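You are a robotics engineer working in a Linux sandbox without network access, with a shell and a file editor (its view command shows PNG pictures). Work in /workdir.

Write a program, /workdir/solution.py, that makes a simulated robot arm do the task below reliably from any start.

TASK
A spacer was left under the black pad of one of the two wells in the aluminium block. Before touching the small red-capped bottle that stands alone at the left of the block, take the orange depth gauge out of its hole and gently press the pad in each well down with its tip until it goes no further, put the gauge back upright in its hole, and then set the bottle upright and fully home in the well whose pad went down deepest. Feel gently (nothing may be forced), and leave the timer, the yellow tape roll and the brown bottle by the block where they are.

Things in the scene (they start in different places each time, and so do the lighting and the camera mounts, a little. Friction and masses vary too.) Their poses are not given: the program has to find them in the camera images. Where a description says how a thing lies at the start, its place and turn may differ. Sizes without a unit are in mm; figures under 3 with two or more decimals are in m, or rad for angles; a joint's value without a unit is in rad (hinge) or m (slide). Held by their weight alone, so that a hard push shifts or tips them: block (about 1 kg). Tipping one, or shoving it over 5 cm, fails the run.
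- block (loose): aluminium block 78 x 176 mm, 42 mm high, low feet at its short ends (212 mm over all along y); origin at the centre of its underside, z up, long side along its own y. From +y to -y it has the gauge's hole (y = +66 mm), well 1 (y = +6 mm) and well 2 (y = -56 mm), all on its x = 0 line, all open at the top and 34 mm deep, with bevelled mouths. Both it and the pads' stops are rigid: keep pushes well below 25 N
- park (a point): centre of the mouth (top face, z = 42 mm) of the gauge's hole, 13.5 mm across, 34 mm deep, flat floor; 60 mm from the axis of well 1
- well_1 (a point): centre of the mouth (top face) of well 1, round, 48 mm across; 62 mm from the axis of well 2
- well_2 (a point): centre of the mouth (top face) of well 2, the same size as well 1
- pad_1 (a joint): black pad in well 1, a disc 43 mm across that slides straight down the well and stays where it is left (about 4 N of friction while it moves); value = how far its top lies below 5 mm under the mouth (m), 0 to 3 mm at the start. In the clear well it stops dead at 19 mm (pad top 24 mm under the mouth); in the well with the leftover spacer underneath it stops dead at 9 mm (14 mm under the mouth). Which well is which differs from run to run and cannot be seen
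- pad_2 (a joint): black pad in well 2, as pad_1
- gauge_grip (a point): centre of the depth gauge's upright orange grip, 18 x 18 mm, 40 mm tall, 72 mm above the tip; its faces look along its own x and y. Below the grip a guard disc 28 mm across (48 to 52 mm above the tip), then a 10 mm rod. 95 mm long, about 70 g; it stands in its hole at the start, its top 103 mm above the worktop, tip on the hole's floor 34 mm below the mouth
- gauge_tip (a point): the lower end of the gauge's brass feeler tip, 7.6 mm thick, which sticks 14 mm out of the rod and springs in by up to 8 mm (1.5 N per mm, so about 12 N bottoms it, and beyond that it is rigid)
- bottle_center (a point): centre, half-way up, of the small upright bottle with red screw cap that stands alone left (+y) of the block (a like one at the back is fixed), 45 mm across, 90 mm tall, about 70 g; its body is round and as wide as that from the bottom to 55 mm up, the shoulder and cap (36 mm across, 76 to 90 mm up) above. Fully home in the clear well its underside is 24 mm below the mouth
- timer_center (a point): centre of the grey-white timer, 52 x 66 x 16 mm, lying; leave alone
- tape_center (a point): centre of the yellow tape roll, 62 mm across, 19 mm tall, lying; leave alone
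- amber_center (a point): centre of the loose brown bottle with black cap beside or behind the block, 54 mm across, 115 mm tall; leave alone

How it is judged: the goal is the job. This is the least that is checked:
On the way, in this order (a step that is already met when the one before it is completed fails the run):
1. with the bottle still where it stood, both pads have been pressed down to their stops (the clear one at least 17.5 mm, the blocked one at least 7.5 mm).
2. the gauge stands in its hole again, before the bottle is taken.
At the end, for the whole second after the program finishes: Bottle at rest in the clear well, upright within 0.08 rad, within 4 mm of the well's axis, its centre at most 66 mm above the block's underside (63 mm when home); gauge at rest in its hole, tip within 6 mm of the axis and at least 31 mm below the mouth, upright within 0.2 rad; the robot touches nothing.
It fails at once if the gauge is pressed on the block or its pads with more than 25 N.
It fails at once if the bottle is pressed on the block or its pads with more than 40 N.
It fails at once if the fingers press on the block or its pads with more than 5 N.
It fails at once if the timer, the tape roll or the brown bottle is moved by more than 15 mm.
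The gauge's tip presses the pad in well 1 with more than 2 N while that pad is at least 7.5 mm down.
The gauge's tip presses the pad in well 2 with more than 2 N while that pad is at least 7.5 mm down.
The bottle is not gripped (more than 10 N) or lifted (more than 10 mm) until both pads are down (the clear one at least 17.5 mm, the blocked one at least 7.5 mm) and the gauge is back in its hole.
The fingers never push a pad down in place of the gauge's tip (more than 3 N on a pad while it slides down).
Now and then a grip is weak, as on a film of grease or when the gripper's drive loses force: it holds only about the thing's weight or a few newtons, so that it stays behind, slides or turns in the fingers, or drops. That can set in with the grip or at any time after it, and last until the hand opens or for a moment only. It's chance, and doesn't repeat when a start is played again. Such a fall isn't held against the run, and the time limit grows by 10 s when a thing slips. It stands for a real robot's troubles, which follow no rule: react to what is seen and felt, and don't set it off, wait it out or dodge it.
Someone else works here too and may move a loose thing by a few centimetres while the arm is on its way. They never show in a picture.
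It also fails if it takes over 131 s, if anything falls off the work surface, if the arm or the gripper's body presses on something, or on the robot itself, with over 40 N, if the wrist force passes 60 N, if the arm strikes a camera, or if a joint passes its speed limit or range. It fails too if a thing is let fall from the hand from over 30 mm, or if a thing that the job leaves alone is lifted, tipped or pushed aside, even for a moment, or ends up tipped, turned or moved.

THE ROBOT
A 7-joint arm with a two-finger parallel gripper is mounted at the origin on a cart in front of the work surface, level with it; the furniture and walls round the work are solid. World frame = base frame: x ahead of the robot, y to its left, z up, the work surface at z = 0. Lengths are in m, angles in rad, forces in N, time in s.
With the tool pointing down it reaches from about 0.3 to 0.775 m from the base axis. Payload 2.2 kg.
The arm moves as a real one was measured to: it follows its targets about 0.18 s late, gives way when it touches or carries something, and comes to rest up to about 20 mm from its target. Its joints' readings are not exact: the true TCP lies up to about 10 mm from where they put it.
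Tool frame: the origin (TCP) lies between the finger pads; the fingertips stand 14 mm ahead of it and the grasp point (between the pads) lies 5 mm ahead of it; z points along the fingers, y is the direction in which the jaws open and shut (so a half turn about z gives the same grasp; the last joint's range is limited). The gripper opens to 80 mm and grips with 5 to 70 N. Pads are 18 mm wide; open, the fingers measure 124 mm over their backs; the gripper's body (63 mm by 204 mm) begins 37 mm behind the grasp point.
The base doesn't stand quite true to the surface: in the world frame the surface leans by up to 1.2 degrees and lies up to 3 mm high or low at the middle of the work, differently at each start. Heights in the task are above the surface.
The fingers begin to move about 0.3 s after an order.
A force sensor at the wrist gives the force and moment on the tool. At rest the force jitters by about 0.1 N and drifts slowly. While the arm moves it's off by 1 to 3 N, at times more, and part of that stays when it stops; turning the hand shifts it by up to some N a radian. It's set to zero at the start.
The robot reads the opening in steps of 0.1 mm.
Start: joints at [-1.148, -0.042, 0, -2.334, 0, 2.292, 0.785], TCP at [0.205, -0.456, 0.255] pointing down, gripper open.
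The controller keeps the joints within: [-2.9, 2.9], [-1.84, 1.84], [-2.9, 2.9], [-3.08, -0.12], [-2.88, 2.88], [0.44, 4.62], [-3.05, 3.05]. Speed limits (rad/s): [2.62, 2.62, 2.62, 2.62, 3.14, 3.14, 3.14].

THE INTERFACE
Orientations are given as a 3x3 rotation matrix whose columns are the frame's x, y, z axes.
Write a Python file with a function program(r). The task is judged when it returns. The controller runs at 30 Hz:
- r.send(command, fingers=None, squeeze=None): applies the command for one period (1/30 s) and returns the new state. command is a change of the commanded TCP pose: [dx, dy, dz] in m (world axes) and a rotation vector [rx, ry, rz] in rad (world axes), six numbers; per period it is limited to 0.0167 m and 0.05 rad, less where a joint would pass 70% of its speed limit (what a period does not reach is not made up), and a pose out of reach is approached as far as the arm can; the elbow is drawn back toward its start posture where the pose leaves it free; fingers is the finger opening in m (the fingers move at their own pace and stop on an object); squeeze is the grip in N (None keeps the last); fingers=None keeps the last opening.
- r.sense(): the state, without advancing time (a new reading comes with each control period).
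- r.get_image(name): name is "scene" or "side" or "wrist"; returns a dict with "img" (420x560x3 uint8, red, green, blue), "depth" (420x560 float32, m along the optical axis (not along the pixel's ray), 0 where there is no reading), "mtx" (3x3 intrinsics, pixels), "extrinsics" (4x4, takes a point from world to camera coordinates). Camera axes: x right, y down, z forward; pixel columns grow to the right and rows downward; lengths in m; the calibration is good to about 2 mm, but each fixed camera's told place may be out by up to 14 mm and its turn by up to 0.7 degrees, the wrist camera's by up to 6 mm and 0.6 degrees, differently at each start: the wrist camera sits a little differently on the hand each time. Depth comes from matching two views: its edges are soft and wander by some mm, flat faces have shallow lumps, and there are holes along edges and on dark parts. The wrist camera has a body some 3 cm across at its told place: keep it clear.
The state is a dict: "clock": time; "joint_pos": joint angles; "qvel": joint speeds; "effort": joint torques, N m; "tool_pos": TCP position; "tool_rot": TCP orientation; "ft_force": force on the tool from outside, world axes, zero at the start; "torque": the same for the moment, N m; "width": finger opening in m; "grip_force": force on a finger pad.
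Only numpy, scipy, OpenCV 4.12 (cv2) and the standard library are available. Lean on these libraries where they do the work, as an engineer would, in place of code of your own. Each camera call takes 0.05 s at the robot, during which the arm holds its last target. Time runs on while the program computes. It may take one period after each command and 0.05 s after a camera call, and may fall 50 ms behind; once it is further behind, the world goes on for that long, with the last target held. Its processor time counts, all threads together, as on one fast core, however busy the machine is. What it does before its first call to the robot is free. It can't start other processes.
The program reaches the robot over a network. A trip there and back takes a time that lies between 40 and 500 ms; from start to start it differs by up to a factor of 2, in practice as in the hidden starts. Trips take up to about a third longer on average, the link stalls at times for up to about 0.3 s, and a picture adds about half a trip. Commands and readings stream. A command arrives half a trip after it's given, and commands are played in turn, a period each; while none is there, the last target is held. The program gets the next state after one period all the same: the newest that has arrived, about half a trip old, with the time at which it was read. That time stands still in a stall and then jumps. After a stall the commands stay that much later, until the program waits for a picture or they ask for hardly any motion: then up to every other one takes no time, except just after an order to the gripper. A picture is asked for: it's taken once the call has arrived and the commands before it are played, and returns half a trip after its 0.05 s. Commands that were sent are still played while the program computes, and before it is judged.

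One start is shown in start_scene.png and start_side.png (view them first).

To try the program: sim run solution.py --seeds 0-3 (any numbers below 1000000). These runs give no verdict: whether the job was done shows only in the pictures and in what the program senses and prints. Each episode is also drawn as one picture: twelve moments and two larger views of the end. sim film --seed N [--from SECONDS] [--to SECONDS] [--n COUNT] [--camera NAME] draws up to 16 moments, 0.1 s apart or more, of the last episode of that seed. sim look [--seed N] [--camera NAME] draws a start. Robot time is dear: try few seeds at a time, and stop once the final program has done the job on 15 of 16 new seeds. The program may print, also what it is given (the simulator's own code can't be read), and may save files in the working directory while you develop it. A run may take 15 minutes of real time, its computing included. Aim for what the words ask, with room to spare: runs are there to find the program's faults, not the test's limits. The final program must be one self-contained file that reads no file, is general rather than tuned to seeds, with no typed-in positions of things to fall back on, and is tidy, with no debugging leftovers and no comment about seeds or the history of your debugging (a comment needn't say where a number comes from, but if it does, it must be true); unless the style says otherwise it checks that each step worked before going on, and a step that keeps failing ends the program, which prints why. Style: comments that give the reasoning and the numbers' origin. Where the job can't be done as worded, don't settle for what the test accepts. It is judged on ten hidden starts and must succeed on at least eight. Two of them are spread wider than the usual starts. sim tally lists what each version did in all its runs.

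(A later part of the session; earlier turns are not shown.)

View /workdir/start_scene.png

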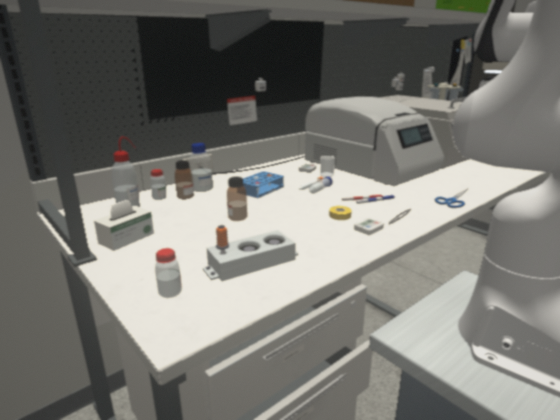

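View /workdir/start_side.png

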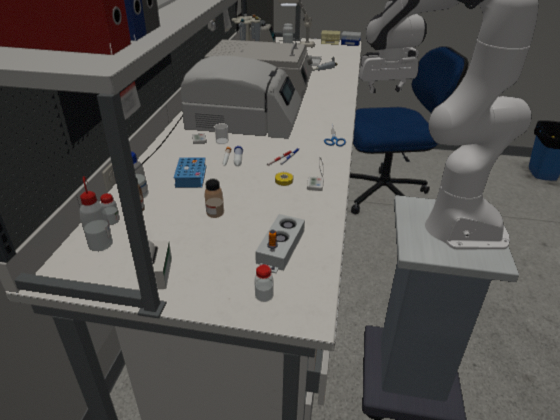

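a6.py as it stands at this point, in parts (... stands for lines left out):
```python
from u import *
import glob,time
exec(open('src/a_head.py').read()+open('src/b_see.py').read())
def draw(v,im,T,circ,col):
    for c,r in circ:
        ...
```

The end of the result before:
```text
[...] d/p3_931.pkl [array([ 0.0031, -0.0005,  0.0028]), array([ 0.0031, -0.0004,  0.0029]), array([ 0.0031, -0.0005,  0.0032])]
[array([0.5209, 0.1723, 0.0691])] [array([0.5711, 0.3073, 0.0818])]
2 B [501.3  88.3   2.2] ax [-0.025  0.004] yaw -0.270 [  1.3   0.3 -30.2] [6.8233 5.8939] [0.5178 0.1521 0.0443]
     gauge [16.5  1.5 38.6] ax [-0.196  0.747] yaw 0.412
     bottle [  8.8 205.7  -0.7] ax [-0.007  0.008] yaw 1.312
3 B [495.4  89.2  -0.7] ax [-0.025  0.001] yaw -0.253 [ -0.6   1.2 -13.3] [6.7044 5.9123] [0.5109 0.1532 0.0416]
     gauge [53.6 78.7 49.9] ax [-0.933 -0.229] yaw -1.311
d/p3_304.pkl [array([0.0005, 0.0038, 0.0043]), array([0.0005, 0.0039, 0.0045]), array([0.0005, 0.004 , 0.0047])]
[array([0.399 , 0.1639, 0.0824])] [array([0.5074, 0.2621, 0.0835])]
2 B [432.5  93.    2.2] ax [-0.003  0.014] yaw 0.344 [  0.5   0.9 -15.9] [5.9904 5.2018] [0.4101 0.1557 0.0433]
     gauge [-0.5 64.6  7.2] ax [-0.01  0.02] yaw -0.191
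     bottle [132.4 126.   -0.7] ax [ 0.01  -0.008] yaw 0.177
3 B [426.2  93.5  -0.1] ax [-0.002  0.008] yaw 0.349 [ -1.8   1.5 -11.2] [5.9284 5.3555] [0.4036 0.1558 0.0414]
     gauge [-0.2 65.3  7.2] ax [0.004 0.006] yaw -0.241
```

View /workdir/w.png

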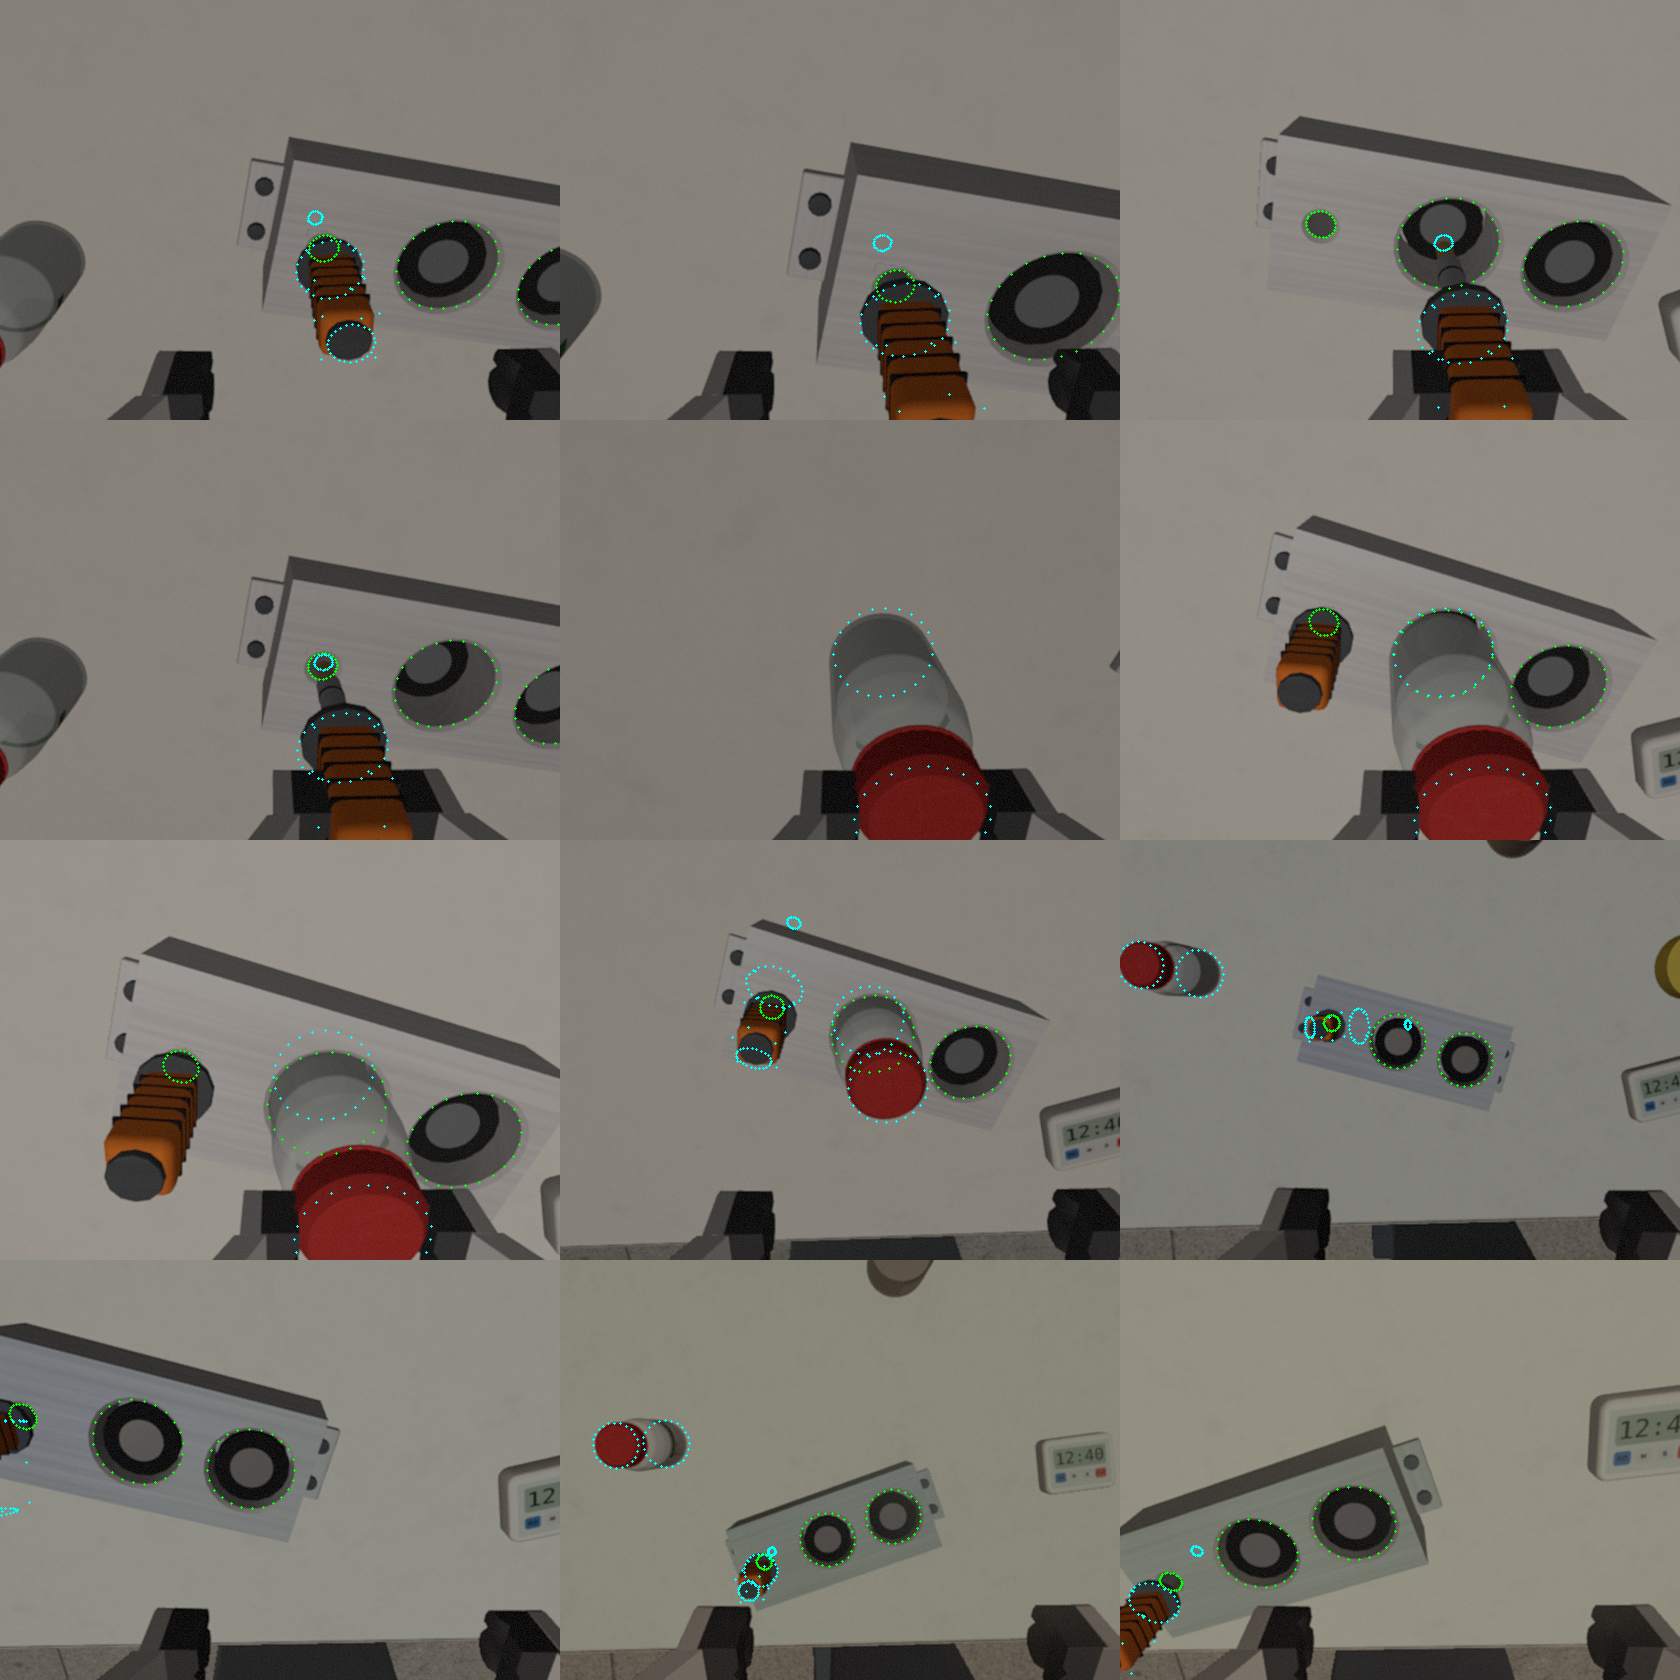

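```bash
cd /workdir; python3 - <<'E'
s=open('src/b_see.py').read()
s=s.replace("camera, tool=None):\n        self.camera, self.tool, self.K = camera, tool, picture","camera, tool=None, width=None):\n        self.camera, self.tool, self.width, self.K = camera, tool, width, picture")
s=s.replace("HOLE_RADIUS, 1, 24)","HOLE_RADIUS, 1, 40)").replace("good.sum() < 25","good.sum() < 15")
s=s.replace("count, labels, stats, _ = cv2.connectedComponentsWithStats(joined)","_, labels, stats, _ = cv2.connectedComponentsWithStats(joined)")
a=s.index("def loose_points");b=s.index("def fit_shape");c=s.index("def find_thing")
s=s[:a]+'''def block_distance(p):
    """Signed distance to the block with its holes filled. Its feet are lower than 10 mm."""
    x, y, z = np.moveaxis(p, -1, 0)
    return np.minimum(solid(abs(x) - BLOCK_HALF[0], abs(y) - BLOCK_HALF[1], z - BLOCK_TOP),
                      solid(abs(x) - BLOCK_HALF[0], abs(y) - 0.106, z - 0.010))


def loose_points(view, block, centre, reach):
    """The points near centre that belong neither to the table, the block nor the fingers."""
    points = view.points[view.firm & (view.height > 0.004)]
    points = points[norm(points - centre) < reach]
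    x, y, z = into(view.tool, points).T
    fingers = (abs(x) < 0.018) & (z < 0.02) & (abs(y) > view.width / 2 - 0.002)
    return points[(block_distance(into(block, points)) > 0.003) & ~fingers]


'''+s[b:c]+'''def misfit(view, thing, block, points, poses):
    """How badly each pose explains the picture: by points missed, and by an impossible axis."""
    misses = thing.distance(np.array([into(T, points) for T in poses]))
    axis = np.array([out_of(T, np.linspace(0.008, thing.length - 0.005, 12)[:, None] * Z) for T in poses])
    seen_through = view.sample(view.depth, axis, 0) > into(view.camera, axis)[..., 2] + 0.008
    p = into(block, axis)
    in_block = (block_distance(p) < 0) & (norm(p[..., :2] - HOLE[:2]) > HOLE_RADIUS)
    for well in WELLS:
        in_block &= norm(p[..., :2] - well[:2]) > WELL_RADIUS
    return np.minimum(abs(misses) / 0.005, 1).mean(1) + (seen_through | in_block | (p[..., 2] < 0)).mean(1)


def find_thing(view, thing, block, near):
    """The pose of the thing, standing, leaning or lying, that is nearest to near; or None."""
    leans = ((0, 1), (0.3, 8), (0.6, 14), (0.9, 20), (1.15, 24), (1.4, 24), (1.62, 24), (1.95, 16))
    attitudes = [swing(Z, np.cos(t) * view.up + np.sin(t) * d) for t, n in leans for d in ring(n)]
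    for patch in sorted(view.patches(thing), key=lambda p: norm(p - near))[:3]:
        centre = patch + 0.007 * unit(patch - view.camera[:3, 3])
        points = loose_points(view, block, centre, 0.095)
        if len(points) < 60:
            continue
        few = thinned(points, 300)
        starts = [pose(centre - (thing.mark + along) * R[:, 2], R)
                  for R in attitudes for along in (-0.006, 0.002, 0.01)]
        if thing is Gauge:
            starts.append(block @ pose(HOLE - HOLE_DEPTH * Z, np.eye(3)))
        fits = []
        for i in np.argsort(misfit(view, thing, block, few, starts))[:3]:
            own = thinned(points[thing.distance(into(starts[i], points)) < 0.01], 400)
            for spin in (0, np.pi / 4) if thing.square else (0,):
                if len(own) > 50:
                    T, share = fit_shape(thing, own, starts[i] @ pose(0 * Z, turn(spin * Z)))
                    if share > 0.7 and norm(out_of(T, thing.mark * Z) - patch) < 0.025:
                        fits.append(T)
        if fits:
            return fits[np.argmin(misfit(view, thing, block, thinned(points, 2000), fits))]
    return None


def refind(view, thing, block, T):
    """The thing's place touched up in a close picture that shows only part of it; None if it is gone."""
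    points = loose_points(view, block, out_of(T, thing.mark * Z), 0.1)
    points = thinned(points[thing.distance(into(T, points)) < 0.012], 500)
    if len(points) < 200:
        return None
    found, share = fit_shape(thing, points, T, np.array([0, 0, 1, 3, 3, 3]))
    return found if share > 0.7 and norm(gap(found, T)[:3]) < 0.008 else None


def between_jaws(thing, T):
    """A pose in the tool frame as it is once the jaws have shut: centred, y axis across them."""
    axis = unit(T[:3, 2] * [1, 0, 1])
    grip = out_of(T, thing.hold * Z) * [1, 0, 1]
    return pose(grip - thing.hold * axis, np.c_[np.cross(-Y, axis), -Y, axis])


def find_in_hand(view, thing, block, expected):
    """The held thing's pose in the tool frame, or None.

    Between flat pads it can only slide along them and turn about the line that joins them.
    """
    points = into(view.tool, loose_points(view, block, view.tool[:3, 3], 0.125))
    points = thinned(points[abs(points[:, 1]) < thing.radius + 0.002], 700)
    if len(points) < 100:
        return None
    starts = [expected @ pose([x, 0, thing.hold + z], turn(t * Y)) @ pose(-thing.hold * Z, np.eye(3))
              for x in (-0.006, 0, 0.006) for z in np.arange(-0.028, 0.021, 0.004)
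              for t in np.arange(-0.9, 0.91, 0.15)]
    few = thinned(points, 150)
    misses = thing.distance(np.array([into(T, few) for T in starts]))
    start = starts[np.argmin(np.minimum(abs(misses), 0.005).sum(1))]
    jaws = np.array([0, 30, 0, 3, 0, 3])
    T, share = fit_shape(thing, points, start, jaws)
    if share < 0.55:
        return None
    if thing is Gauge:
        T = sight_gauge(view, points, T, jaws)
    return between_jaws(thing, T)


def sight_gauge(view, points, T, jaws):
    """Depth is blurred on the rod and guard, so lines of sight to two colours pin the held gauge:
    to the brass feeler, and to the foot of the orange grip's front face."""
    eye = into(view.tool, view.camera[:3, 3])
    hue, sat, _ = view.hsv
    feeler, foot = 0.006 * Z, np.array([0.009, 0, 0.0525])

    def rays_near(mask, mark):
        rows, cols = np.nonzero(cv2.morphologyEx(mask.astype(np.uint8), cv2.MORPH_OPEN, np.ones((3, 3))))
        rays = unit(view.rays(cols, rows)) @ view.tool[:3, :3]
        return rays[norm(np.cross(rays, out_of(T, mark) - eye)) < 0.011]

    def elevation(v):
        return np.arctan2(v[..., 0], v[..., 2])

    brass = rays_near((hue > 17) & (hue < 30) & (sat > 90), feeler)
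    orange = rays_near(Gauge.colour(*view.hsv), foot)
    grip = points[into(T, points)[:, 2] > 0.058]
    if not 100 < len(brass) < 900 or len(orange) < 100 or len(grip) < 50:
        return T
    seen = np.array([elevation(brass).mean(), np.percentile(elevation(orange), 99)])
    return fit_shape(Gauge, grip, T, jaws,
                     lambda G: 4 * (elevation(out_of(G, np.array([feeler, foot])) - eye) - seen))[0]


'''
open('src/b_see.py','w').write(s)
E
OMP_NUM_THREADS=1 OPENBLAS_NUM_THREADS=1 python3 a6.py | grep -E 'gauge| t '
cat > src/c_arm.py <<'E'
# ---------------------------------------------------------------- moving

# The published Franka links (a, d, alpha); with this tool length they give the reported TCP.
LINKS = [(0, 0.333, 0), (0, 0, -np.pi / 2), (0, 0.316, np.pi / 2), (0.0825, 0, np.pi / 2),
         (-0.0825, 0.384, -np.pi / 2), (0, 0, np.pi / 2), (0.088, 0, np.pi / 2)]
TOOL = pose(0.2056 * Z, turn(-np.pi / 4 * Z))
JOINT_RANGE = np.array([[-2.9, -1.84, -2.9, -3.08, -2.88, 0.44, -3.05],
                        [2.9, 1.84, 2.9, -0.12, 2.88, 4.62, 3.05]])
DOWN = np.diag([1.0, -1.0, -1.0])

# The servo behaves as joint springs and dampers plus Cartesian ones (about 0.6 N/mm in all).
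# These are common gains for this arm, and they agree with its torque steps at rest.
JOINT_SPRING, TOOL_SPRING = np.diag([40, 30, 50, 25, 35, 25, 10]), np.diag([400] * 3 + [15] * 3)
JOINT_DAMPER, TOOL_DAMPER = np.diag([4, 6, 5, 5, 3, 2, 1]), np.diag([37] * 3 + [2] * 3)
# Each joint sticks while its spring torque (N m) is between these bounds, measured in free moves.
STICTION = np.array([[-1.15, -2.25, -0.95, -0.15, -0.55, -0.52, -0.47],
                     [0.1, -0.4, 0.75, 1.55, 0.8, 0.57, 0.47]])


def kinematics(q):
    """The tool's pose and Jacobian."""
    T, frames = np.eye(4), []
    for (a, d, alpha), theta in zip(LINKS, q):
        ca, sa, c, s = np.cos(alpha), np.sin(alpha), np.cos(theta), np.sin(theta)
        T = T @ [[c, -s, 0, a], [s * ca, c * ca, -sa, -d * sa], [s * sa, c * sa, ca, d * ca], [0, 0, 0, 1]]
        frames.append(T)
    T, frames = T @ TOOL, np.array(frames)
    axes = frames[:, :3, 2]
    return T, np.vstack([np.cross(axes, T[:3, 3] - frames[:, :3, 3]).T, axes.T])


def coordinates(T):
    """Place, lean and yaw of the tool. The yaw wraps where the last joint runs out of range,
    so that blending these numbers never turns the hand through that gap."""
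    lean = swing(-Z, T[:3, 2])
    front = lean.T @ T[:3, 0]
    middle = np.arctan2(T[1, 3], T[0, 3]) + np.pi / 4
    yaw = (np.arctan2(front[1], front[0]) - middle + np.pi) % (2 * np.pi) - np.pi + middle
    return np.r_[T[:3, 3], rotvec(lean)[:2], yaw]


def from_coordinates(c):
    return pose(c[:3], turn([c[3], c[4], 0]) @ turn(c[5] * Z) @ DOWN)


def reachable(q, goal):
    """Whether the arm gets from joints q to the goal with some range to spare in every joint."""
    start, end = coordinates(kinematics(q)[0]), coordinates(goal)
    for u in np.r_[np.linspace(0.1, 1, 10), 1, 1]:
        T, J = kinematics(q)
        inverse, error = np.linalg.pinv(J), gap(from_coordinates(start + u * (end - start)), T)
        q = q + inverse @ error - q[2] * (np.eye(7) - inverse @ J)[2]
    return norm(error) < 0.01 and beyond(q, *JOINT_RANGE).max() < -0.08


def ease(u):
    return u * u * (3 - 2 * u)


def route(start, end, bow, u):
    """Points at shares u of the way on a curve that leaves and arrives along the sideways bow."""
    u = np.asarray(u)[..., None]
    return start + (ease(u) if np.any(bow) else u) * (end - start) + 4 * u * (1 - u) * bow


class Arm:
    """Streams poses to the arm, adding the spring stretch that overcomes each joint's friction.

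    Without that the tool stops about 4 mm short in every direction, and with up to 0.7 s from
    command to reading, feedback alone would be slow to make it up.
    """

    def __init__(self, robot):
        self.robot, self.state = robot, robot.sense()
        self.wanted = self.commanded = self.pose
        self.torque, self.stiction = np.zeros(7), STICTION.copy()
        self.last_motion = np.zeros(7)      # each joint's latest travel, saturating at 4 mrad
        self.force = np.zeros(3)            # smoothed wrist force
        self.weight = self.thrust = 0.0     # carried, and pushed with
        self.least_width = None             # a narrower grip means that the thing is gone
        self.trip = 0.5                     # the link's round trip, learned from picture calls

    @property
    def pose(self):
        return pose(self.state["tool_pos"], self.state["tool_rot"])

    @property
    def clock(self):
        return self.state["clock"]

    def read(self, state):
        travel = state["joint_pos"] - self.state["joint_pos"]
        self.last_motion = np.clip(self.last_motion + travel, -0.004, 0.004)
        self.force = self.force + 0.25 * (state["ft_force"] - self.force)
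        self.state = state

    def picture(self, name):
        self.read(self.robot.sense())
        before, picture = self.clock, self.robot.get_image(name)
        self.read(self.robot.sense())
        self.trip += 0.4 * (np.clip((self.clock - before - 0.05) / 1.5, 0.04, 0.7) - self.trip)
        return picture

    def model(self):
        """Jacobian, its inverse, the elbow's free motion, and the joint stiffness matrix."""
        J = kinematics(self.state["joint_pos"])[1]
        return J, np.linalg.pinv(J), np.linalg.svd(J)[2][-1], JOINT_SPRING + J.T @ TOOL_SPRING @ J

    def step(self, wanted, **gripper):
        J, inverse, elbow, stiffness = self.model()
        compliance = np.linalg.inv(stiffness)
        motion = gap(wanted, self.wanted)
        # What was learned about friction holds only nearby: it fades over 0.1 m of travel.
        self.stiction += (STICTION - self.stiction) * min(1, norm(motion[:3]) / 0.1)

        def torque(swivel):
            # A joint's torque crosses its whole stiction band within 1.5 mrad of wanted travel.
            travel = inverse @ motion + elbow * swivel
            return np.clip(self.torque + np.ptp(self.stiction, axis=0) * travel / 0.0015, *self.stiction)

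        # The elbow cannot be commanded: it swivels until its spring balances the friction, while
        # the controller draws joint 3 back at about 2 % a period.
        drawn = -0.02 * self.state["joint_pos"][2] * elbow[2]
        self.torque = torque(brentq(lambda s: elbow @ compliance @ (torque(s) - self.torque) + s - drawn,
                                    -1, 1, xtol=1e-6))
        sag = J @ compliance @ J[2]
        stretch = J @ compliance @ self.torque + sag * self.weight
        # Pushing down would also bend the arm sideways.
        stretch -= sag * [1, 1, 0, 1, 1, 1] * self.thrust
        change = gap(nudged(wanted, stretch), self.commanded)
        # Stay inside the controller's limits, since what it cuts off is lost unreported.
        change /= max(1, norm(change[:3]) / 0.016, norm(change[3:]) / 0.048,
                      abs(inverse @ change).max() / 0.05)
        self.wanted, self.commanded = wanted, nudged(self.commanded, change)
        self.read(self.robot.send(change, **gripper))
        if self.least_width and self.state["width"] < self.least_width:
            self.least_width, self.weight = None, 0.0
            raise Setback("it slipped out of the fingers")

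    def wait(self, seconds, until=lambda: False):
        for _ in range(round(seconds * RATE)):
            self.step(self.wanted)
            if until():
                break

    def settle(self):
        """Wait until the readings show the last command carried out and the tool at rest."""
        done, J = self.clock + self.trip + 0.2, self.model()[0]
        self.wait(2, lambda: self.clock > done and norm(J[:3] @ self.state["qvel"]) < 0.003)

    def take_stock(self):
        """At rest in free air: learn the friction from where the arm stopped, and go on from there."""
        J, inverse, elbow, stiffness = self.model()
        torque = stiffness @ inverse @ gap(self.commanded, self.pose) - J[2] * self.weight \
            - (JOINT_DAMPER + J.T @ TOOL_DAMPER @ J) @ self.state["qvel"]
        # Joint 1 carries no weight, so its effort shows how far the elbow's spring is stretched.
        along = stiffness @ elbow
        torque += along * (self.state["effort"][0] - torque[0]) * along[0] / (along[0] ** 2 + 10)
        self.stiction += torque - np.clip(torque, *self.stiction)
        for bound, sign in zip(self.stiction, (-1, 1)):
            bound += 0.5 * np.clip(torque - bound, -0.5, 0.5) * (sign * self.last_motion > 0.002)
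        self.torque, self.wanted, self.last_motion = torque, self.pose, np.zeros(7)

    def move(self, goal, speed=0.25, bow=np.zeros(3), limit=14):
        """Move smoothly at the given mean speed; stop if the force rises by more than limit."""
        start, end, before = coordinates(self.wanted), coordinates(goal), self.force
        way = norm(end[:3] - start[:3]) + norm(bow)
        steps = round(RATE * (0.25 + max(way / speed, 1.8 * np.sqrt(way), norm(end[3:] - start[3:]) / 0.9)))
        for u in ease(np.arange(1, steps + 1) / steps):
            self.step(from_coordinates(route(start, end, np.r_[bow, 0, 0, 0], u)))
            if norm(self.force - before) > limit:
                raise Setback("the hand met something on its way")

    def align(self, goal, point, tolerance):
        """From rest, bring a point of the tool frame to where the goal pose has it."""
        for _ in range(3):
            self.take_stock()
            # Height matters less: the next move is a push or a grip on an upright face.
            if norm((out_of(goal, point) - out_of(self.pose, point)) * [1, 1, 0.6]) < tolerance:
                return
            self.move(goal)
            self.settle()
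        self.take_stock()

    def push(self, start, down, force, travel, speed):
        """Go down from start until force is held for 0.25 s, or travel is used up. Returns the force.

        Slowing by 2.5 mm/s per N keeps the loop calm despite the link's delay: it overshoots by
        about 4 N on the sprung tip and 8 N on a hard stop.
        """
        zero, since, depth = self.force, self.clock, 0.0
        offset = gap(self.wanted, start)
        for i in range(12 * RATE):
            self.thrust = (zero - self.force) @ down
            if self.thrust < force:
                since = self.clock
            if self.clock - since > 0.25 or norm(self.force - zero) > force + 5 \
                    or gap(self.pose, start)[:3] @ down > travel:
                break
            depth += np.clip(0.0025 * (force + 1.5 - self.thrust), 0, speed) / RATE \
                if self.thrust > 1.5 else speed / RATE
            self.step(nudged(shifted(start, depth * down), offset * max(0, 1 - i / 6)))
        return self.thrust

    def relax(self, rise=0.0):
        """Take the push off, staying where the tool has got to (or rise above that)."""
        start, thrust = self.wanted, self.thrust
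        change = gap(shifted(self.pose, rise * Z), start)
        for u in np.linspace(0.125, 1, 8):
            self.thrust = (1 - u) * thrust
            self.step(nudged(start, u * change))

    def grip(self, thing):
        """Shut the fingers with 40 N, some four times the hardest push."""
        self.step(self.wanted, fingers=0.0, squeeze=40)
        widths, started = [], self.clock + self.trip + 0.45

        def stopped():
            widths.append((self.clock, self.state["width"]))
            recent = [w for t, w in widths if t > self.clock - 0.25]
            return self.clock > started and len(recent) > 3 and np.ptp(recent) < 0.0003

        self.wait(3.5, stopped)
        if not -0.004 < self.state["width"] - thing.width < 0.012:
            raise Setback(f"the fingers shut to {self.state['width'] * 1000:.0f} mm, not on the {thing.name}")
        self.least_width, self.weight = thing.width - 0.006, 0.7

    def open(self, width, wait=True):
        self.least_width, self.weight = None, 0.0
        self.step(self.wanted, fingers=width)
        if wait:
            self.wait(2.5, lambda: self.state["width"] > width - 0.006)


E
cat > src/d_job.py <<'E'
# ---------------------------------------------------------------- the job

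HOVER = 0.008       # things are carried this far above the block, so that a fall is short
STAND_OFF = 0.055   # the last look before a grasp is taken from this far back
OVERHEAD = 0.135    # clears the tallest loose thing, the 115 mm brown bottle
TRIES = 5


def hand_boxes(opening):
    """The hand as boxes (low, high corner) in the tool frame: body, wrist, camera and fingers."""
    w = opening / 2
    boxes = [[(-0.032, -0.102, -0.105), (0.032, 0.102, -0.032)],
             [(-0.05, -0.05, -0.26), (0.05, 0.05, -0.105)],
             [(0.03, -0.042, -0.1), (0.105, 0.002, -0.055)]]
    for back, end in ((0.014, 0.014), (0.024, -0.004)):
        boxes += [[(-0.01, w, -0.032), (0.01, w + back, end)], [(-0.01, -w - back, -0.032), (0.01, -w, end)]]
    return np.array(boxes)


class Job:
    def __init__(self, robot):
        self.arm = Arm(robot)
        picture = self.arm.picture("wrist")
        self.mount = np.linalg.inv(picture["extrinsics"] @ self.arm.pose)
        self.offsets = []
        self.calibrate(picture)
        self.view = self.block = None
        self.clutter = np.zeros((0, 3))     # points seen on loose things
        self.poses = {}                     # where each thing was last known to be
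        self.held = self.in_hand = self.as_gripped = None
        self.slipped = False
        self.depths = [None, None]

    @property
    def up(self):
        return self.view.up

    # ------------------------------------------------------------ looking

    def calibrate(self, picture):
        if len(self.offsets) < 3 and self.arm.state["width"] > FULL_OPEN - 0.001:
            offset = camera_offset(picture, self.mount)
            if offset is not None:
                self.offsets.append(offset)

    def look(self):
        """Take a wrist picture and bring the block, the clutter and the held thing up to date.

        The block is measured anew every time: someone may have moved it, and the error in the
        arm's readings changes by some mm from one end of it to the other.
        """
        self.arm.wait(0.35)
        picture = self.arm.picture("wrist")
        self.calibrate(picture)
        tool = np.linalg.inv(self.mount @ picture["extrinsics"])
        mount = shifted(self.mount, np.median(self.offsets or [0 * Z], 0))
        self.view = view = View(picture, tool @ mount, tool, self.arm.state["width"])
        if self.block is None:
            rough = match_block(view, view.camera[:3, 3] - HOLE, np.arange(-1.55, 1.56, 0.05))
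        else:
            yaw = np.arctan2(self.block[1, 0], self.block[0, 0])
            rough = match_block(view, self.block[:3, 3], yaw + 0.04 * np.arange(-10, 11))
        if rough is not None:
            self.block = refine_block(view, rough)
        if self.block is not None:
            if self.held:
                self.check_grip()
            self.map_clutter()
        self.arm.wait(1 / RATE)

    def check_grip(self):
        thing, found = self.held, find_in_hand(self.view, self.held, self.block, self.in_hand)
        if found is None:
            raise Setback(f"the {thing.name} does not show between the fingers")
        self.in_hand, self.poses[thing] = found, self.view.tool @ found
        slide = norm(out_of(found, thing.hold * Z) - out_of(self.as_gripped, thing.hold * Z))
        twist = angle(found[:3, 2], self.as_gripped[:3, 2])
        if not self.slipped and (slide > 0.004 or twist > 0.12):
            self.report(f"the {thing.name} has slid {slide * 1000:.0f} mm and turned {twist:.2f} rad")
            self.slipped = True
            self.arm.step(self.arm.wanted, squeeze=70)

    def map_clutter(self):
        """Add what is seen to the map of loose things, and drop what is seen to have gone."""
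        view, old = self.view, self.clutter
        gone = view.sample(view.depth, old, 0) > into(view.camera, old)[:, 2] + 0.008
        points = np.vstack([loose_points(view, self.block, view.tool[:3, 3], 0.5)[::3], old[~gone]])
        points = points[np.unique(np.round(points / 0.005) @ [1, 1e3, 1e6], return_index=True)[1]]
        keep = (view.height_of(points) < OVERHEAD) & (block_distance(into(self.block, points)) > 0.006)
        for low, high in hand_boxes(view.width):
            keep &= beyond(into(view.tool, points), low, high).max(1) > 0.008
        self.clutter = points[keep]
        if self.held:
            self.clutter = self.clutter_without(self.held)

    def clutter_without(self, thing):
        return self.clutter[thing.distance(into(self.poses[thing], self.clutter)) > 0.012]

    def hints(self, thing):
        """Places to look for the thing: where it last was, then where a fixed camera sees its colour."""
        near = self.poses[thing][:3, 3] if thing in self.poses else 0 * Z
        if thing in self.poses:
            yield near
        for name in ("side", "scene"):
            picture = self.arm.picture(name)
            patches = View(picture, np.linalg.inv(picture["extrinsics"])).patches(thing)
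            yield from sorted(patches, key=lambda p: norm(p - near))[:2]

    def search(self, thing):
        """Look straight down from 0.4 m, which shows the block and all that stands round it."""
        for hint in self.hints(thing):
            R = swing(DOWN @ self.mount[:3, 2], -Z) @ DOWN
            # Capped at x = 0.6 m, to stay in front of the shelf over the back of the bench.
            eye = np.array([min(hint[0] + 0.02, 0.6), hint[1], 0.4])
            self.travel(pose(eye - R @ self.mount[:3, 3], R))
            self.look()
            if self.block is not None and self.spot(thing, hint):
                return
        raise GiveUp(f"the {thing.name} is nowhere to be seen")

    def spot(self, thing, near):
        found = find_thing(self.view, thing, self.block, near)
        if found is not None:
            self.poses[thing] = found
        return found is not None

    def sits_in(self, thing, mouth, depth):
        """Whether the thing's last measured pose is upright and on the floor of that hole."""
        T = np.linalg.inv(self.block) @ self.poses[thing]
        off = T[:3, 3] + depth * T[:3, 2] - mouth
        return norm(off[:2]) < 0.006 and abs(off[2]) < 0.003 \
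            and angle(T[:3, 2], Z) < (0.18 if thing is Gauge else 0.08)

    # ------------------------------------------------------------ planning

    def clearance(self, tool, opening, clutter):
        """The hand's least distance from the table and block, and from the clutter."""
        boxes = hand_boxes(opening)
        low, high = boxes[:, :1], boxes[:, 1:]
        lattice = np.array(list(itertools.product((0, 0.5, 1), np.linspace(0, 1, 6), (0, 0.5, 1))))
        hull = into(self.block, out_of(tool, low + lattice * (high - low)))
        excess = beyond(into(tool, clutter), low, high)
        return min(hull[..., 2].min(), block_distance(hull).min()), solid(*excess.T).min(initial=1)

    def best_of(self, options, clutter):
        """Of (cost, tool pose, opening), the cheapest that is in reach and leaves the hand room."""
        now, rated = coordinates(self.arm.wanted), []
        clutter = thinned(clutter[norm(clutter - options[0][1][:3, 3]) < 0.22], 900)
        options = [(cost + 0.15 * abs(coordinates(T)[5] - now[5]), T, opening) for cost, T, opening in options]
        for cost, T, opening in sorted(options, key=lambda o: o[0]):
            if rated and cost > rated[-1][0]:
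                break
            fixed, loose = self.clearance(T, opening, clutter)
            cost += 100 * max(0, 0.005 - fixed) + 60 * max(0, 0.018 - loose)
            if fixed > 0.001 and loose > 0.002 and (not rated or cost < rated[-1][0]) \
                    and reachable(self.arm.state["joint_pos"], T):
                rated.append((cost, T, opening))
        if not rated:
            raise Setback("there is no room for the hand")
        return rated[-1][1:]

    def plan_grasp(self, thing):
        """A tool pose and opening. A standing thing is taken along its axis. A fallen one is taken
        askew, so that the hand's lean is shared between picking it up and standing it up."""
        T = self.poses[thing]
        centre, axis = out_of(T, thing.hold * Z), T[:3, 2]
        lean = angle(axis, self.up)
        if lean < 0.3:
            # A lean of under 0.05 rad is within the fit's error.
            axis = self.up if lean < 0.05 else axis
            jaws = ring(4 if thing.square else 24) @ T[:3, :3].T
            skews, rises = (0,), (0,)
        else:
            level = unit(np.cross(axis, self.up))
            jaws, skews, rises = (level, -level), np.arange(0, 1.1, 0.15), (0, 0.003, 0.006)
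        options = []
        for jaw, skew, rise, opening in itertools.product(jaws, skews, rises, thing.openings):
            z = turn(skew * level) @ -axis if skew else -axis
            y = unit(jaw - (jaw @ z) * z)
            R = np.c_[np.cross(y, z), y, z]
            tilt = angle(-z, self.up)
            # The camera should be on the upper side, from where it sees the thing.
            cost = skew ** 2 + 0.7 * tilt ** 2 + 40 * rise + 0.1 * (opening < FULL_OPEN) - 0.5 * R[2, 0]
            if tilt < 1.1:
                options.append((cost, pose(centre + rise * self.up - R @ GRASP_POINT, R), opening))
        return self.best_of(options, self.clutter_without(thing))

    def placing(self, foot, yaw):
        """The tool pose that holds the thing upright with its foot at a point of the block's frame."""
        R = self.view.table[:3, :3] @ turn(yaw * Z)
        return pose(out_of(self.block, foot), R) @ np.linalg.inv(self.in_hand)

    def plan_yaw(self, foot):
        """The turn of the held thing that leaves the hand room to let go of it at foot."""
        def yaw_of(tool):
            across = tool[:3, :3] @ self.in_hand[:3, 1]
            return np.arctan2(-across[0], across[1])

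        options = [(0, self.placing(foot, yaw_of(self.arm.wanted) + d), self.held.release)
                   for d in np.arange(24) * np.pi / 12]
        return yaw_of(self.best_of(options, self.clutter)[0])

    # ------------------------------------------------------------ handling

    def travel(self, goal, below=0.014):
        """Go to the goal over the top of everything; below is how far things hang under the TCP."""
        def raised(T):
            # A leaning hand's body and camera come lower than its fingertips.
            short = OVERHEAD + max(below, 0.04 * angle(T[:3, 2], -Z)) - T[2, 3]
            return shifted(T, short * Z) if short > 0.015 else T

        start = self.arm.wanted
        change = gap(goal, start)
        if norm(change[:3]) > 0.03 or norm(change[3:]) > 0.4:
            for T in (start, goal):
                if raised(T) is not T:
                    self.arm.move(raised(T))
        self.arm.move(goal, 0.3)

    def pick(self, thing):
        """Grasp the thing, looking again at every stage, as it may be moved meanwhile."""
        arm = self.arm
        grasp, opening = self.plan_grasp(thing)
        for _ in range(4):
            arm.open(opening, wait=False)
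            self.travel(shifted(grasp, -STAND_OFF * grasp[:3, 2]))
            self.look()
            if not self.spot(thing, grasp[:3, 3]):
                raise Setback(f"the {thing.name} is not where it was")
            planned, (grasp, opening) = grasp, self.plan_grasp(thing)
            change = gap(grasp, planned)
            if norm(change[:3]) < 0.015 and norm(change[3:]) < 0.35:
                break
        else:
            raise Setback(f"the {thing.name} does not stay in one place")
        arm.open(opening, wait=False)
        arm.take_stock()
        arm.move(shifted(grasp, -0.035 * grasp[:3, 2]))
        arm.move(grasp, 0.04, limit=6)
        self.look()
        found = refind(self.view, thing, self.block, self.poses[thing])
        if found is None:
            raise Setback(f"the {thing.name} is not between the fingers")
        grasp = shifted(grasp, out_of(found, thing.hold * Z) - out_of(self.poses[thing], thing.hold * Z))
        self.poses[thing] = found
        arm.align(grasp, GRASP_POINT, 0.0015)
        arm.grip(thing)
        self.held, self.slipped, self.clutter = thing, False, self.clutter_without(thing)
        self.in_hand = self.as_gripped = between_jaws(thing, np.linalg.inv(arm.pose) @ found)
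        # A standing thing may be in a hole, which it must leave along its own axis.
        way = -grasp[:3, 2] if angle(found[:3, 2], self.up) < 0.3 else self.up
        lowest = self.view.height_of(found[:3, 3]) - thing.radius * np.sin(angle(found[:3, 2], self.up))
        arm.move(shifted(arm.wanted, max(0.01, BLOCK_TOP + HOVER + 0.002 - lowest) * way), 0.045)
        self.look()
        self.report(f"holding the {thing.name}")

    def foot(self):
        """Where the held thing's foot is now, in the block's frame."""
        return into(self.block, out_of(self.arm.pose, self.in_hand[:3, 3]))

    def askew(self):
        return angle(self.in_hand[:3, 2], -Z) > 0.25

    def carry(self, foot, yaw):
        """Take the held thing upright to foot: low, round what is in the way, or else over it."""
        arm, thing = self.arm, self.held
        arm.take_stock()
        short = BLOCK_TOP + HOVER - self.foot()[2]
        if short > 0.004:
            arm.move(shifted(arm.wanted, short * self.up), 0.05)
        goal = self.placing(foot, yaw)
        start, end = (out_of(T, self.in_hand[:3, 3]) for T in (arm.wanted, goal))
        if norm(end - start) < 0.03 and norm(gap(goal, arm.wanted)[3:]) < 0.4:
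            return arm.move(goal)
        if max(angle(T[:3, 2], -Z) for T in (arm.wanted, goal)) < 0.4:
            tall = self.clutter[self.view.height_of(self.clutter) > BLOCK_TOP + 0.003, :2]
            side = unit(np.cross(Z, end - start))
            # Of two equal detours the one towards the robot comes first.
            side *= -np.sign(side @ end)
            for bow in (0, 0.03, -0.03, 0.05, 0.065, 0.08, -0.05, -0.065, -0.08, 0.1, -0.1):
                path = route(start, end, bow * side, np.linspace(0, 1, 30))
                room = norm(path[:, None, :2] - tall).min(1, initial=1) - thing.radius
                if room.min() > min(0.018, room[0] - 0.003, room[-1] - 0.003):
                    return arm.move(goal, 0.12, bow * side, limit=9)
        self.travel(goal, below=thing.hold)

    def bring_over(self, mouth, yaw, tolerance):
        """Hold the thing upright just over a mouth, as seen from there. Returns the tool's goal."""
        foot = mouth + HOVER * Z
        for _ in range(4):
            self.carry(foot, yaw)
            self.look()
            goal = self.placing(foot, yaw)
            if norm(self.foot() - foot) < 0.009 and norm(gap(goal, self.arm.pose)[3:]) < 0.1:
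                self.arm.align(goal, self.in_hand[:3, 3], tolerance)
                return goal
        raise Setback(f"the {self.held.name} does not come to rest over its place")

    def probe(self, well):
        """Press one pad to its stop, and note how deep it went."""
        arm, mouth = self.arm, WELLS[well]
        start = self.bring_over(mouth, self.plan_yaw(mouth - CLEAR_DEPTH * Z), 0.006)
        # 7 N is well over the pad's 4 N of friction and under the 12 N that bottom the tip.
        # The travel allows for the tip's spring and for the grip to slide as far as the guard,
        # and still leaves the fingertips 18 mm above the block.
        force = arm.push(start, -self.up, 7, HOVER + CLEAR_DEPTH + 0.026, 0.022)
        felt = BLOCK_TOP - self.foot()[2] - min(force / 1500, 0.008)
        arm.relax()
        arm.move(start, 0.06)
        self.look()
        seen = pad_depths(self.view, self.block)[well]
        self.report(f"well {well + 1}: {force:.1f} N, pad felt {felt * 1000:.1f} mm "
                    f"and seen {seen * 1000:.1f} mm down")
        # A gauge that slides in the fingers feels too deep, so the camera has the last word.
        depth = seen if np.isfinite(seen) or self.slipped else felt
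        if depth > CLEAR_DEPTH - 0.0015 or (force > 6.5 and abs(depth - BLOCKED_DEPTH) < 0.002):
            self.depths[well] = depth
        if None not in self.depths and np.ptp(self.depths) < 0.006:
            self.report("both pads stopped at the same depth; pressing them again")
            self.depths = [None, None]

    def insert(self, mouth, radius, depth):
        """Push the held thing home in a hole, and let go once it is seen to be there."""
        arm, thing = self.arm, self.held
        for _ in range(3):
            off = self.foot() - mouth
            if off[2] < -0.003 and norm(off[:2]) < radius:
                start = arm.wanted
            else:
                start = self.bring_over(mouth, self.plan_yaw(mouth - depth * Z), 0.0012)
            travel = self.foot()[2] - BLOCK_TOP + depth + 0.008
            force = arm.push(start, -self.up, 4.5, travel, 0.018)
            arm.relax(min(force / 1500, 0.004) if thing is Gauge else 0)
            self.look()
            off = self.foot() - mouth
            if off[2] < -depth + 0.005 and norm(off[:2]) < 0.012:
                return self.let_go()
            self.report(f"the {thing.name} stopped {(off[2] + depth) * 1000:.0f} mm short")
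            arm.move(shifted(arm.wanted, (HOVER - off[2]) * self.up), 0.05)
            self.look()
        raise Setback(f"the {thing.name} does not go in")

    def let_go(self):
        """Open the fingers and draw the hand back along them."""
        arm, width = self.arm, self.held.release if self.held else 0.03
        self.held = None
        arm.open(max(width, arm.state["width"]))
        arm.move(shifted(arm.wanted, -STAND_OFF * arm.wanted[:3, 2]), 0.08, limit=30)

    def recover(self, thing, setback):
        """Get clear after a setback and find out how things stand."""
        self.report(setback)
        arm = self.arm
        arm.relax()
        if self.held and arm.least_width:
            arm.move(shifted(arm.wanted, 0.01 * Z), limit=30)
            self.look()
            return
        if self.held:
            self.poses[thing] = arm.pose @ self.in_hand
        self.let_go()
        self.search(thing)

    def persist(self, thing, attempt):
        """Repeat attempt until it reports the work done."""
        setback = None
        for _ in range(TRIES):
            try:
                if setback:
                    self.recover(thing, setback)
                setback = None
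                if attempt():
                    return
            except Setback as trouble:
                setback = trouble
        raise GiveUp(f"the work with the {thing.name} failed {TRIES} times: {setback or 'it is not finished'}")

    # ------------------------------------------------------------ the steps

    def use_gauge(self):
        """Press the pads not yet done and park the gauge. A gauge that has slipped, or was picked
        up askew, is parked first, so that the next attempt starts with a fresh and square grip."""
        def done():
            return not self.held and None not in self.depths and self.sits_in(Gauge, HOLE, HOLE_DEPTH)

        if done():
            return True
        if not self.held:
            self.pick(Gauge)
        for well in (0, 1, 0, 1):
            if self.depths[well] is None and not self.slipped and not self.askew():
                self.probe(well)
        self.insert(HOLE, HOLE_RADIUS, HOLE_DEPTH)
        self.inspect(Gauge)
        return done()

    def seat_bottle(self):
        mouth = WELLS[np.argmax(self.depths)]
        if not self.held:
            if self.sits_in(Bottle, mouth, CLEAR_DEPTH):
                return True
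            self.pick(Bottle)
            if self.slipped and not self.askew() and block_distance(self.foot() * [1, 1, 0]) > 0.03:
                # Still over the place it came from: stand it there again rather than carry it loosely.
                self.arm.push(self.arm.wanted, -self.up, 2.5, self.foot()[2] + 0.003, 0.03)
                self.arm.relax()
                self.let_go()
                self.inspect(Bottle)
                return False
        self.insert(mouth, WELL_RADIUS, CLEAR_DEPTH)
        self.inspect(Bottle)
        return self.sits_in(Bottle, mouth, CLEAR_DEPTH)

    def inspect(self, thing):
        self.look()
        if not self.spot(thing, self.poses[thing][:3, 3]):
            raise Setback(f"the {thing.name} is not where it was put")

    def run(self):
        self.search(Gauge)
        self.spot(Bottle, self.block[:3, 3])
        self.persist(Gauge, self.use_gauge)
        self.report("the gauge is back in its hole")
        if Bottle not in self.poses:
            self.search(Bottle)
        self.persist(Bottle, self.seat_bottle)
        self.report(f"done: the bottle is home in well {np.argmax(self.depths) + 1}")

    def report(self, text):
        print(f"{self.arm.clock:5.1f} s  {text}")


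def program(r):
    cv2.setNumThreads(1)
    job = Job(r)
    try:
        job.run()
    except (GiveUp, Setback) as reason:
        job.report(f"stopped: {reason}")
E
cat > src/z_dbg.py <<'E'

import pickle
_prog=program
def ps(T):return '%s ax %s yaw %.2f'%((T[:3,3]*1e3).round(1),T[:3,2].round(2),np.arctan2(T[1,0],T[0,0]))
def program(r):
    np.set_printoptions(precision=3,suppress=True,linewidth=200)
    L=[];I=[];S=[]
    st=Arm.step
    def step(a,w,**k):
        try: st(a,w,**k)
        finally: L.append((w[:3,3],w[:3,:3],a.state))
    Arm.step=step;pc=Arm.picture
    def pic(a,n):
        v=pc(a,n);I.append(dict(v,s=a.state,n=n));return v
    Arm.picture=pic;lk=Job.look
    def look(j):
        try: lk(j)
        finally: I[-1].update(cam=j.view.camera,tool=j.view.tool,block=j.block,held=j.held and j.held.name,in_hand=j.in_hand,clutter=j.clutter)
    Job.look=look;sp=Job.spot
    def spot(j,t,n):
        o=sp(j,t,n);print('      %.1f spot'%j.arm.clock,t.name,o and ps(np.linalg.inv(j.block)@j.poses[t]))
        if o:I[-1][t.name]=j.poses[t]
        return o
    Job.spot=spot;bo=Job.bring_over
    def over(j,m,y,t):
        g=bo(j,m,y,t);print('      %.1f over'%j.arm.clock,((j.foot()-m)*1e3).round(1),'hand',ps(j.in_hand),'yaw %.2f w %.1f trip %.2f'%(y,j.arm.state['width']*1e3,j.arm.trip));return g
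    Job.bring_over=over;pu=Arm.push
    def push(a,*k):
        S.append((len(L),a.force));return pu(a,*k)
    Arm.push=push
    if 'inject' in globals(): inject()
    try:_prog(r)
    finally:
        F=np.array([l[2]['ft_force'] for l in L]);e=[s[0] for s in S[1:]]+[len(L)]
        print('      peaks',[abs(F[i:k]-z).max(0).round(1).tolist() for (i,z),k in zip(S,e)])
        n='d/r%d.pkl'%(I[0]['mtx'].sum()*1000%100000);print('     ',n,'block',[ps(v['block']) for v in I if v.get('block') is not None][:1]);pickle.dump((L,I),open(n,'wb'))
E
cat > mk.sh <<'E'
cat src/[a-d]_*.py > solution.py; cat solution.py src/z_dbg.py > dbg.py
E
sh mk.sh; sim run dbg.py --seeds 1-3
```

```text
     gauge [ 0.4 66.4  7.3] ax [-0.002 -0.009] yaw 0.202
   t 0.01834068500000008 0.06566567599999995 0.29012086800000003
     gauge [-0.1 66.3  7.1] ax [ 0.003 -0.009] yaw 0.205
     held gauge [ 7.2  0.  80.8] ax [-0.075  0.   ] yaw 0.000 | [ 5.3 65.8 55.5] ax [-0.062  0.003] yaw 0.182
     held gauge [ 7.   0.  80.9] ax [-0.073  0.   ] yaw 0.000 | [12.3 10.8 53.4] ax [-0.051  0.002] yaw 0.187
     held gauge [ 2.9  0.  80.2] ax [-0.019  0.   ] yaw 0.000 | [ 4.6  8.  16.2] ax [0.003 0.015] yaw 0.187
     held gauge [ 6.8 -0.  81. ] ax [-0.07  0.  ] yaw 0.000 | [ 9.5 10.9 55.6] ax [-0.055  0.   ] yaw 0.186
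     held gauge [ 7.   0.  80.9] ax [-0.073  0.   ] yaw 0.000 | [ 10.1 -52.2  53.5] ax [-0.053  0.003] yaw 0.184
   t 0.010761223999999903 0.06799714699999981 0.08400632200000002
     held gauge [12.4 -0.  65.2] ax [-0.166  0.   ] yaw 0.000 | [ 15.5 -49.6  40.3] ax [-0.143 -0.013] yaw 0.193
     held gauge [ 6.9 -0.  80.9] ax [-0.071  0.   ] yaw 0.000 | [ 10.3 -48.1  55.6] ax [-0.058 -0.001] yaw 0.194
     held gauge [ 7.1 -0.  80.9] ax [-0.073  0.   ] yaw 0.000 | [ 9.4 67.8 52.7] ax [-0.051  0.007] yaw 0.184
     held gauge [ 3.1  0.  80.3] ax [-0.021  0.   ] yaw 0.000 | [ 2.2 64.3  6.5] ax [-0.017  0.012] yaw 0.167
     gauge [-0.7 65.8  7.3] ax [ 0.009 -0.014] yaw 0.239
   t 0.011943625999999874 0.03407423300000012 0.07509279099999988
   t 0.00997874399999965 0.06282102400000067 0.04996669799999953
     gauge [ 1.2 63.   7.3] ax [-0.008  0.016] yaw 0.199
     gauge [-3.7 64.1  7.5] ax [0.019 0.011] yaw 0.394
     gauge [ 0.3 67.1  7.8] ax [ 0.003 -0.021] yaw 0.238
     gauge [-0.6 64.3  7.2] ax [-0.009  0.024] yaw -0.189
     gauge [-0.2 65.2  7.3] ax [0.004 0.007] yaw -0.248
seed 1: ran (8.68 s, 0.14 s of it while the program computed)
  peaks (forces smoothed over 0.04 s; joint_speed as a share of its limit): {'wrist_N': 0.95, 'joint_speed': 0.34}
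  printed:
          4.7 spot gauge False
          6.9 spot gauge False
      6.9 s  stopped: the gauge is nowhere to be seen
          peaks []
          d/r91017.pkl block ['[432.9  98.1   5.3] ax [-0.    0.02  1.  ] yaw 0.34']
seed 2: ran (89.03 s, 2.99 s of it while the program computed)
  peaks (forces smoothed over 0.04 s; joint_speed as a share of its limit): {'wrist_N': 10.55, 'joint_speed': 0.29}; upsets: ['bottle was moved 19 mm at 6.7 s']
  printed:
          4.9 spot gauge [-2.1 62.7  7.5] ax [0.01 0.03 1.  ] yaw 0.18
          4.9 spot bottle [  9.8 206.3  -0.6] ax [-0. -0.  1.] yaw 0.27
          7.3 spot gauge [ 0.4 65.3  7.5] ax [-0.    0.01  1.  ] yaw 0.26
     16.0 s  holding the gauge
          18.0 over [ 4.5 -2.   8.3] hand [ 3.3 -0.  77.8] ax [-0.07  0.   -1.  ] yaw 0.00 yaw 0.00 w 17.8 trip 0.46
     23.9 s  well 1: 8.4 N, pad felt 21.6 mm and seen 23.7 mm down
          26.1 over [ 2.6 -3.4  8.1] hand [ 3.5 -0.  77.8] ax [-0.07  0.   -1.  ] yaw 0.00 yaw 0.00 w 17.8 trip 0.49
     30.6 s  well 2: 8.1 N, pad felt 11.4 mm and seen 13.7 mm down
          34.5 over [-0.2 -0.1  8.5] hand [ 4.1 -0.  77.6] ax [-0.08  0.   -1.  ] yaw 0.00 yaw 0.00 w 17.8 trip 0.49
     38.1 s  the gauge stopped 36 mm short
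          41.4 over [ 0.5 -0.9  7.7] hand [ 3.8 -0.  77.7] ax [-0.07  0.   -1.  ] yaw 0.00 yaw -0.00 w 17.8 trip 0.51
     44.8 s  the gauge stopped 37 mm short
          50.1 over [ 0.1 -0.8  8.2] hand [ 3.6 -0.  77.7] ax [-0.07  0.   -1.  ] yaw 0.00 yaw -0.00 w 17.8 trip 0.51
          59.0 spot gauge [-1.8 66.1  7.6] ax [ 0.09 -0.03  1.  ] yaw 1.81
     59.0 s  the gauge is back in its hole
          61.4 spot bottle [ 35.2 203.3   0.3] ax [0.   0.02 1.  ] yaw 0.25
          63.2 spot bottle [ 35.6 202.6  -0.2] ax [-0.    0.01  1.  ] yaw 0.25
     73.5 s  holding the bottle
          79.5 over [0.5 0.9 8. ] hand [-1.5  0.  89.4] ax [ 0.01 -0.   -1.  ] yaw -0.00 yaw 0.26 w 33.8 trip 0.49
          87.2 spot bottle [ 1.2  5.1 17.3] ax [-0.01  0.02  1.  ] yaw 0.27
     87.2 s  done: the bottle is home in well 1
          peaks [[2.5, 2.3, 10.5], [2.5, 2.5, 10.8], [2.0, 0.6, 8.4], [0.8, 0.5, 8.3], [2.0, 1.6, 9.2], [2.4, 1.4, 11.0]]
          d/r91017.pkl block ['[502.9  89.8   3.1] ax [-0.03  0.    1.  ] yaw -0.27']
seed 3: ran (86.17 s, 3.32 s of it while the program computed)
  peaks (forces smoothed over 0.04 s; joint_speed as a share of its limit): {'wrist_N': 9.59, 'joint_speed': 0.32}; upsets: ['bottle was moved 25 mm at 6.0 s']
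  printed:
          4.5 spot gauge [-2.1 65.2  7.2] ax [ 0.01 -0.    1.  ] yaw 1.07
          4.5 spot bottle [ 33.5 282.2  -1.2] ax [-0. -0.  1.] yaw -0.09
          6.9 spot gauge [-0.  66.6  7. ] ax [-0.01 -0.    1.  ] yaw 1.45
          8.8 spot gauge [-0.1 66.4  7.1] ax [-0.   -0.01  1.  ] yaw 1.43
     15.9 s  holding the gauge
          17.8 over [ 0.7 -2.8  8.5] hand [ 4.9 -0.  78.2] ax [-0.07  0.   -1.  ] yaw 0.00 yaw -0.06 w 17.8 trip 0.43
     23.6 s  well 1: 8.1 N, pad felt 22.1 mm and seen 23.6 mm down
          25.5 over [ 0.7 -3.6  7.9] hand [ 4.8 -0.  78.2] ax [-0.07  0.   -1.  ] yaw 0.00 yaw -0.06 w 17.8 trip 0.43
     30.3 s  well 2: 8.0 N, pad felt 12.5 mm and seen 13.6 mm down
          35.3 over [ 0.5 -1.   8.3] hand [ 5.4 -0.  78. ] ax [-0.08  0.   -1.  ] yaw 0.00 yaw -0.06 w 17.8 trip 0.41
     38.5 s  the gauge stopped 35 mm short
          41.5 over [-0.1 -0.4  8.1] hand [ 5.1 -0.  78.1] ax [-0.07  0.   -1.  ] yaw 0.00 yaw -0.06 w 17.8 trip 0.39
     44.8 s  the gauge stopped 37 mm short
          49.5 over [-0.9 -0.8  8.2] hand [ 5.1 -0.  78.1] ax [-0.07  0.   -1.  ] yaw 0.00 yaw -0.06 w 17.8 trip 0.40
     54.4 s  the gauge has slid 4 mm and turned 0.01 rad
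          57.5 spot gauge [ 0.2 68.1  7.2] ax [-0.   -0.12  0.99] yaw -0.11
     57.5 s  the gauge is back in its hole
          60.0 spot bottle [ 33.1 307.1  -0.4] ax [0.02 0.   1.  ] yaw -0.09
          61.5 spot bottle [ 33.6 307.7  -0.3] ax [0.02 0.   1.  ] yaw -0.09
     71.1 s  holding the bottle
          76.9 over [0.6 0.5 7.1] hand [-3.1  0.  89. ] ax [ 0.02 -0.   -1.  ] yaw -0.00 yaw -0.79 w 33.8 trip 0.42
          84.4 spot bottle [-0.8  4.4 16.9] ax [0.02 0.   1.  ] yaw -0.10
     84.4 s  done: the bottle is home in well 1
          peaks [[2.5, 1.5, 9.6], [2.8, 1.1, 9.4], [1.0, 0.4, 7.5], [0.8, 0.7, 7.7], [1.6, 2.0, 7.9], [1.8, 1.5, 10.2]]
          d/r91017.pkl block ['[544.8  69.5   2.4] ax [-0.04  0.    1.  ] yaw 0.08']
seed 1 drawn, picture: /workdir/pics/film_8_1.png
seed 2 drawn, picture: /workdir/pics/film_8_2.png
seed 3 drawn, picture: /workdir/pics/film_8_3.png
3 run
```

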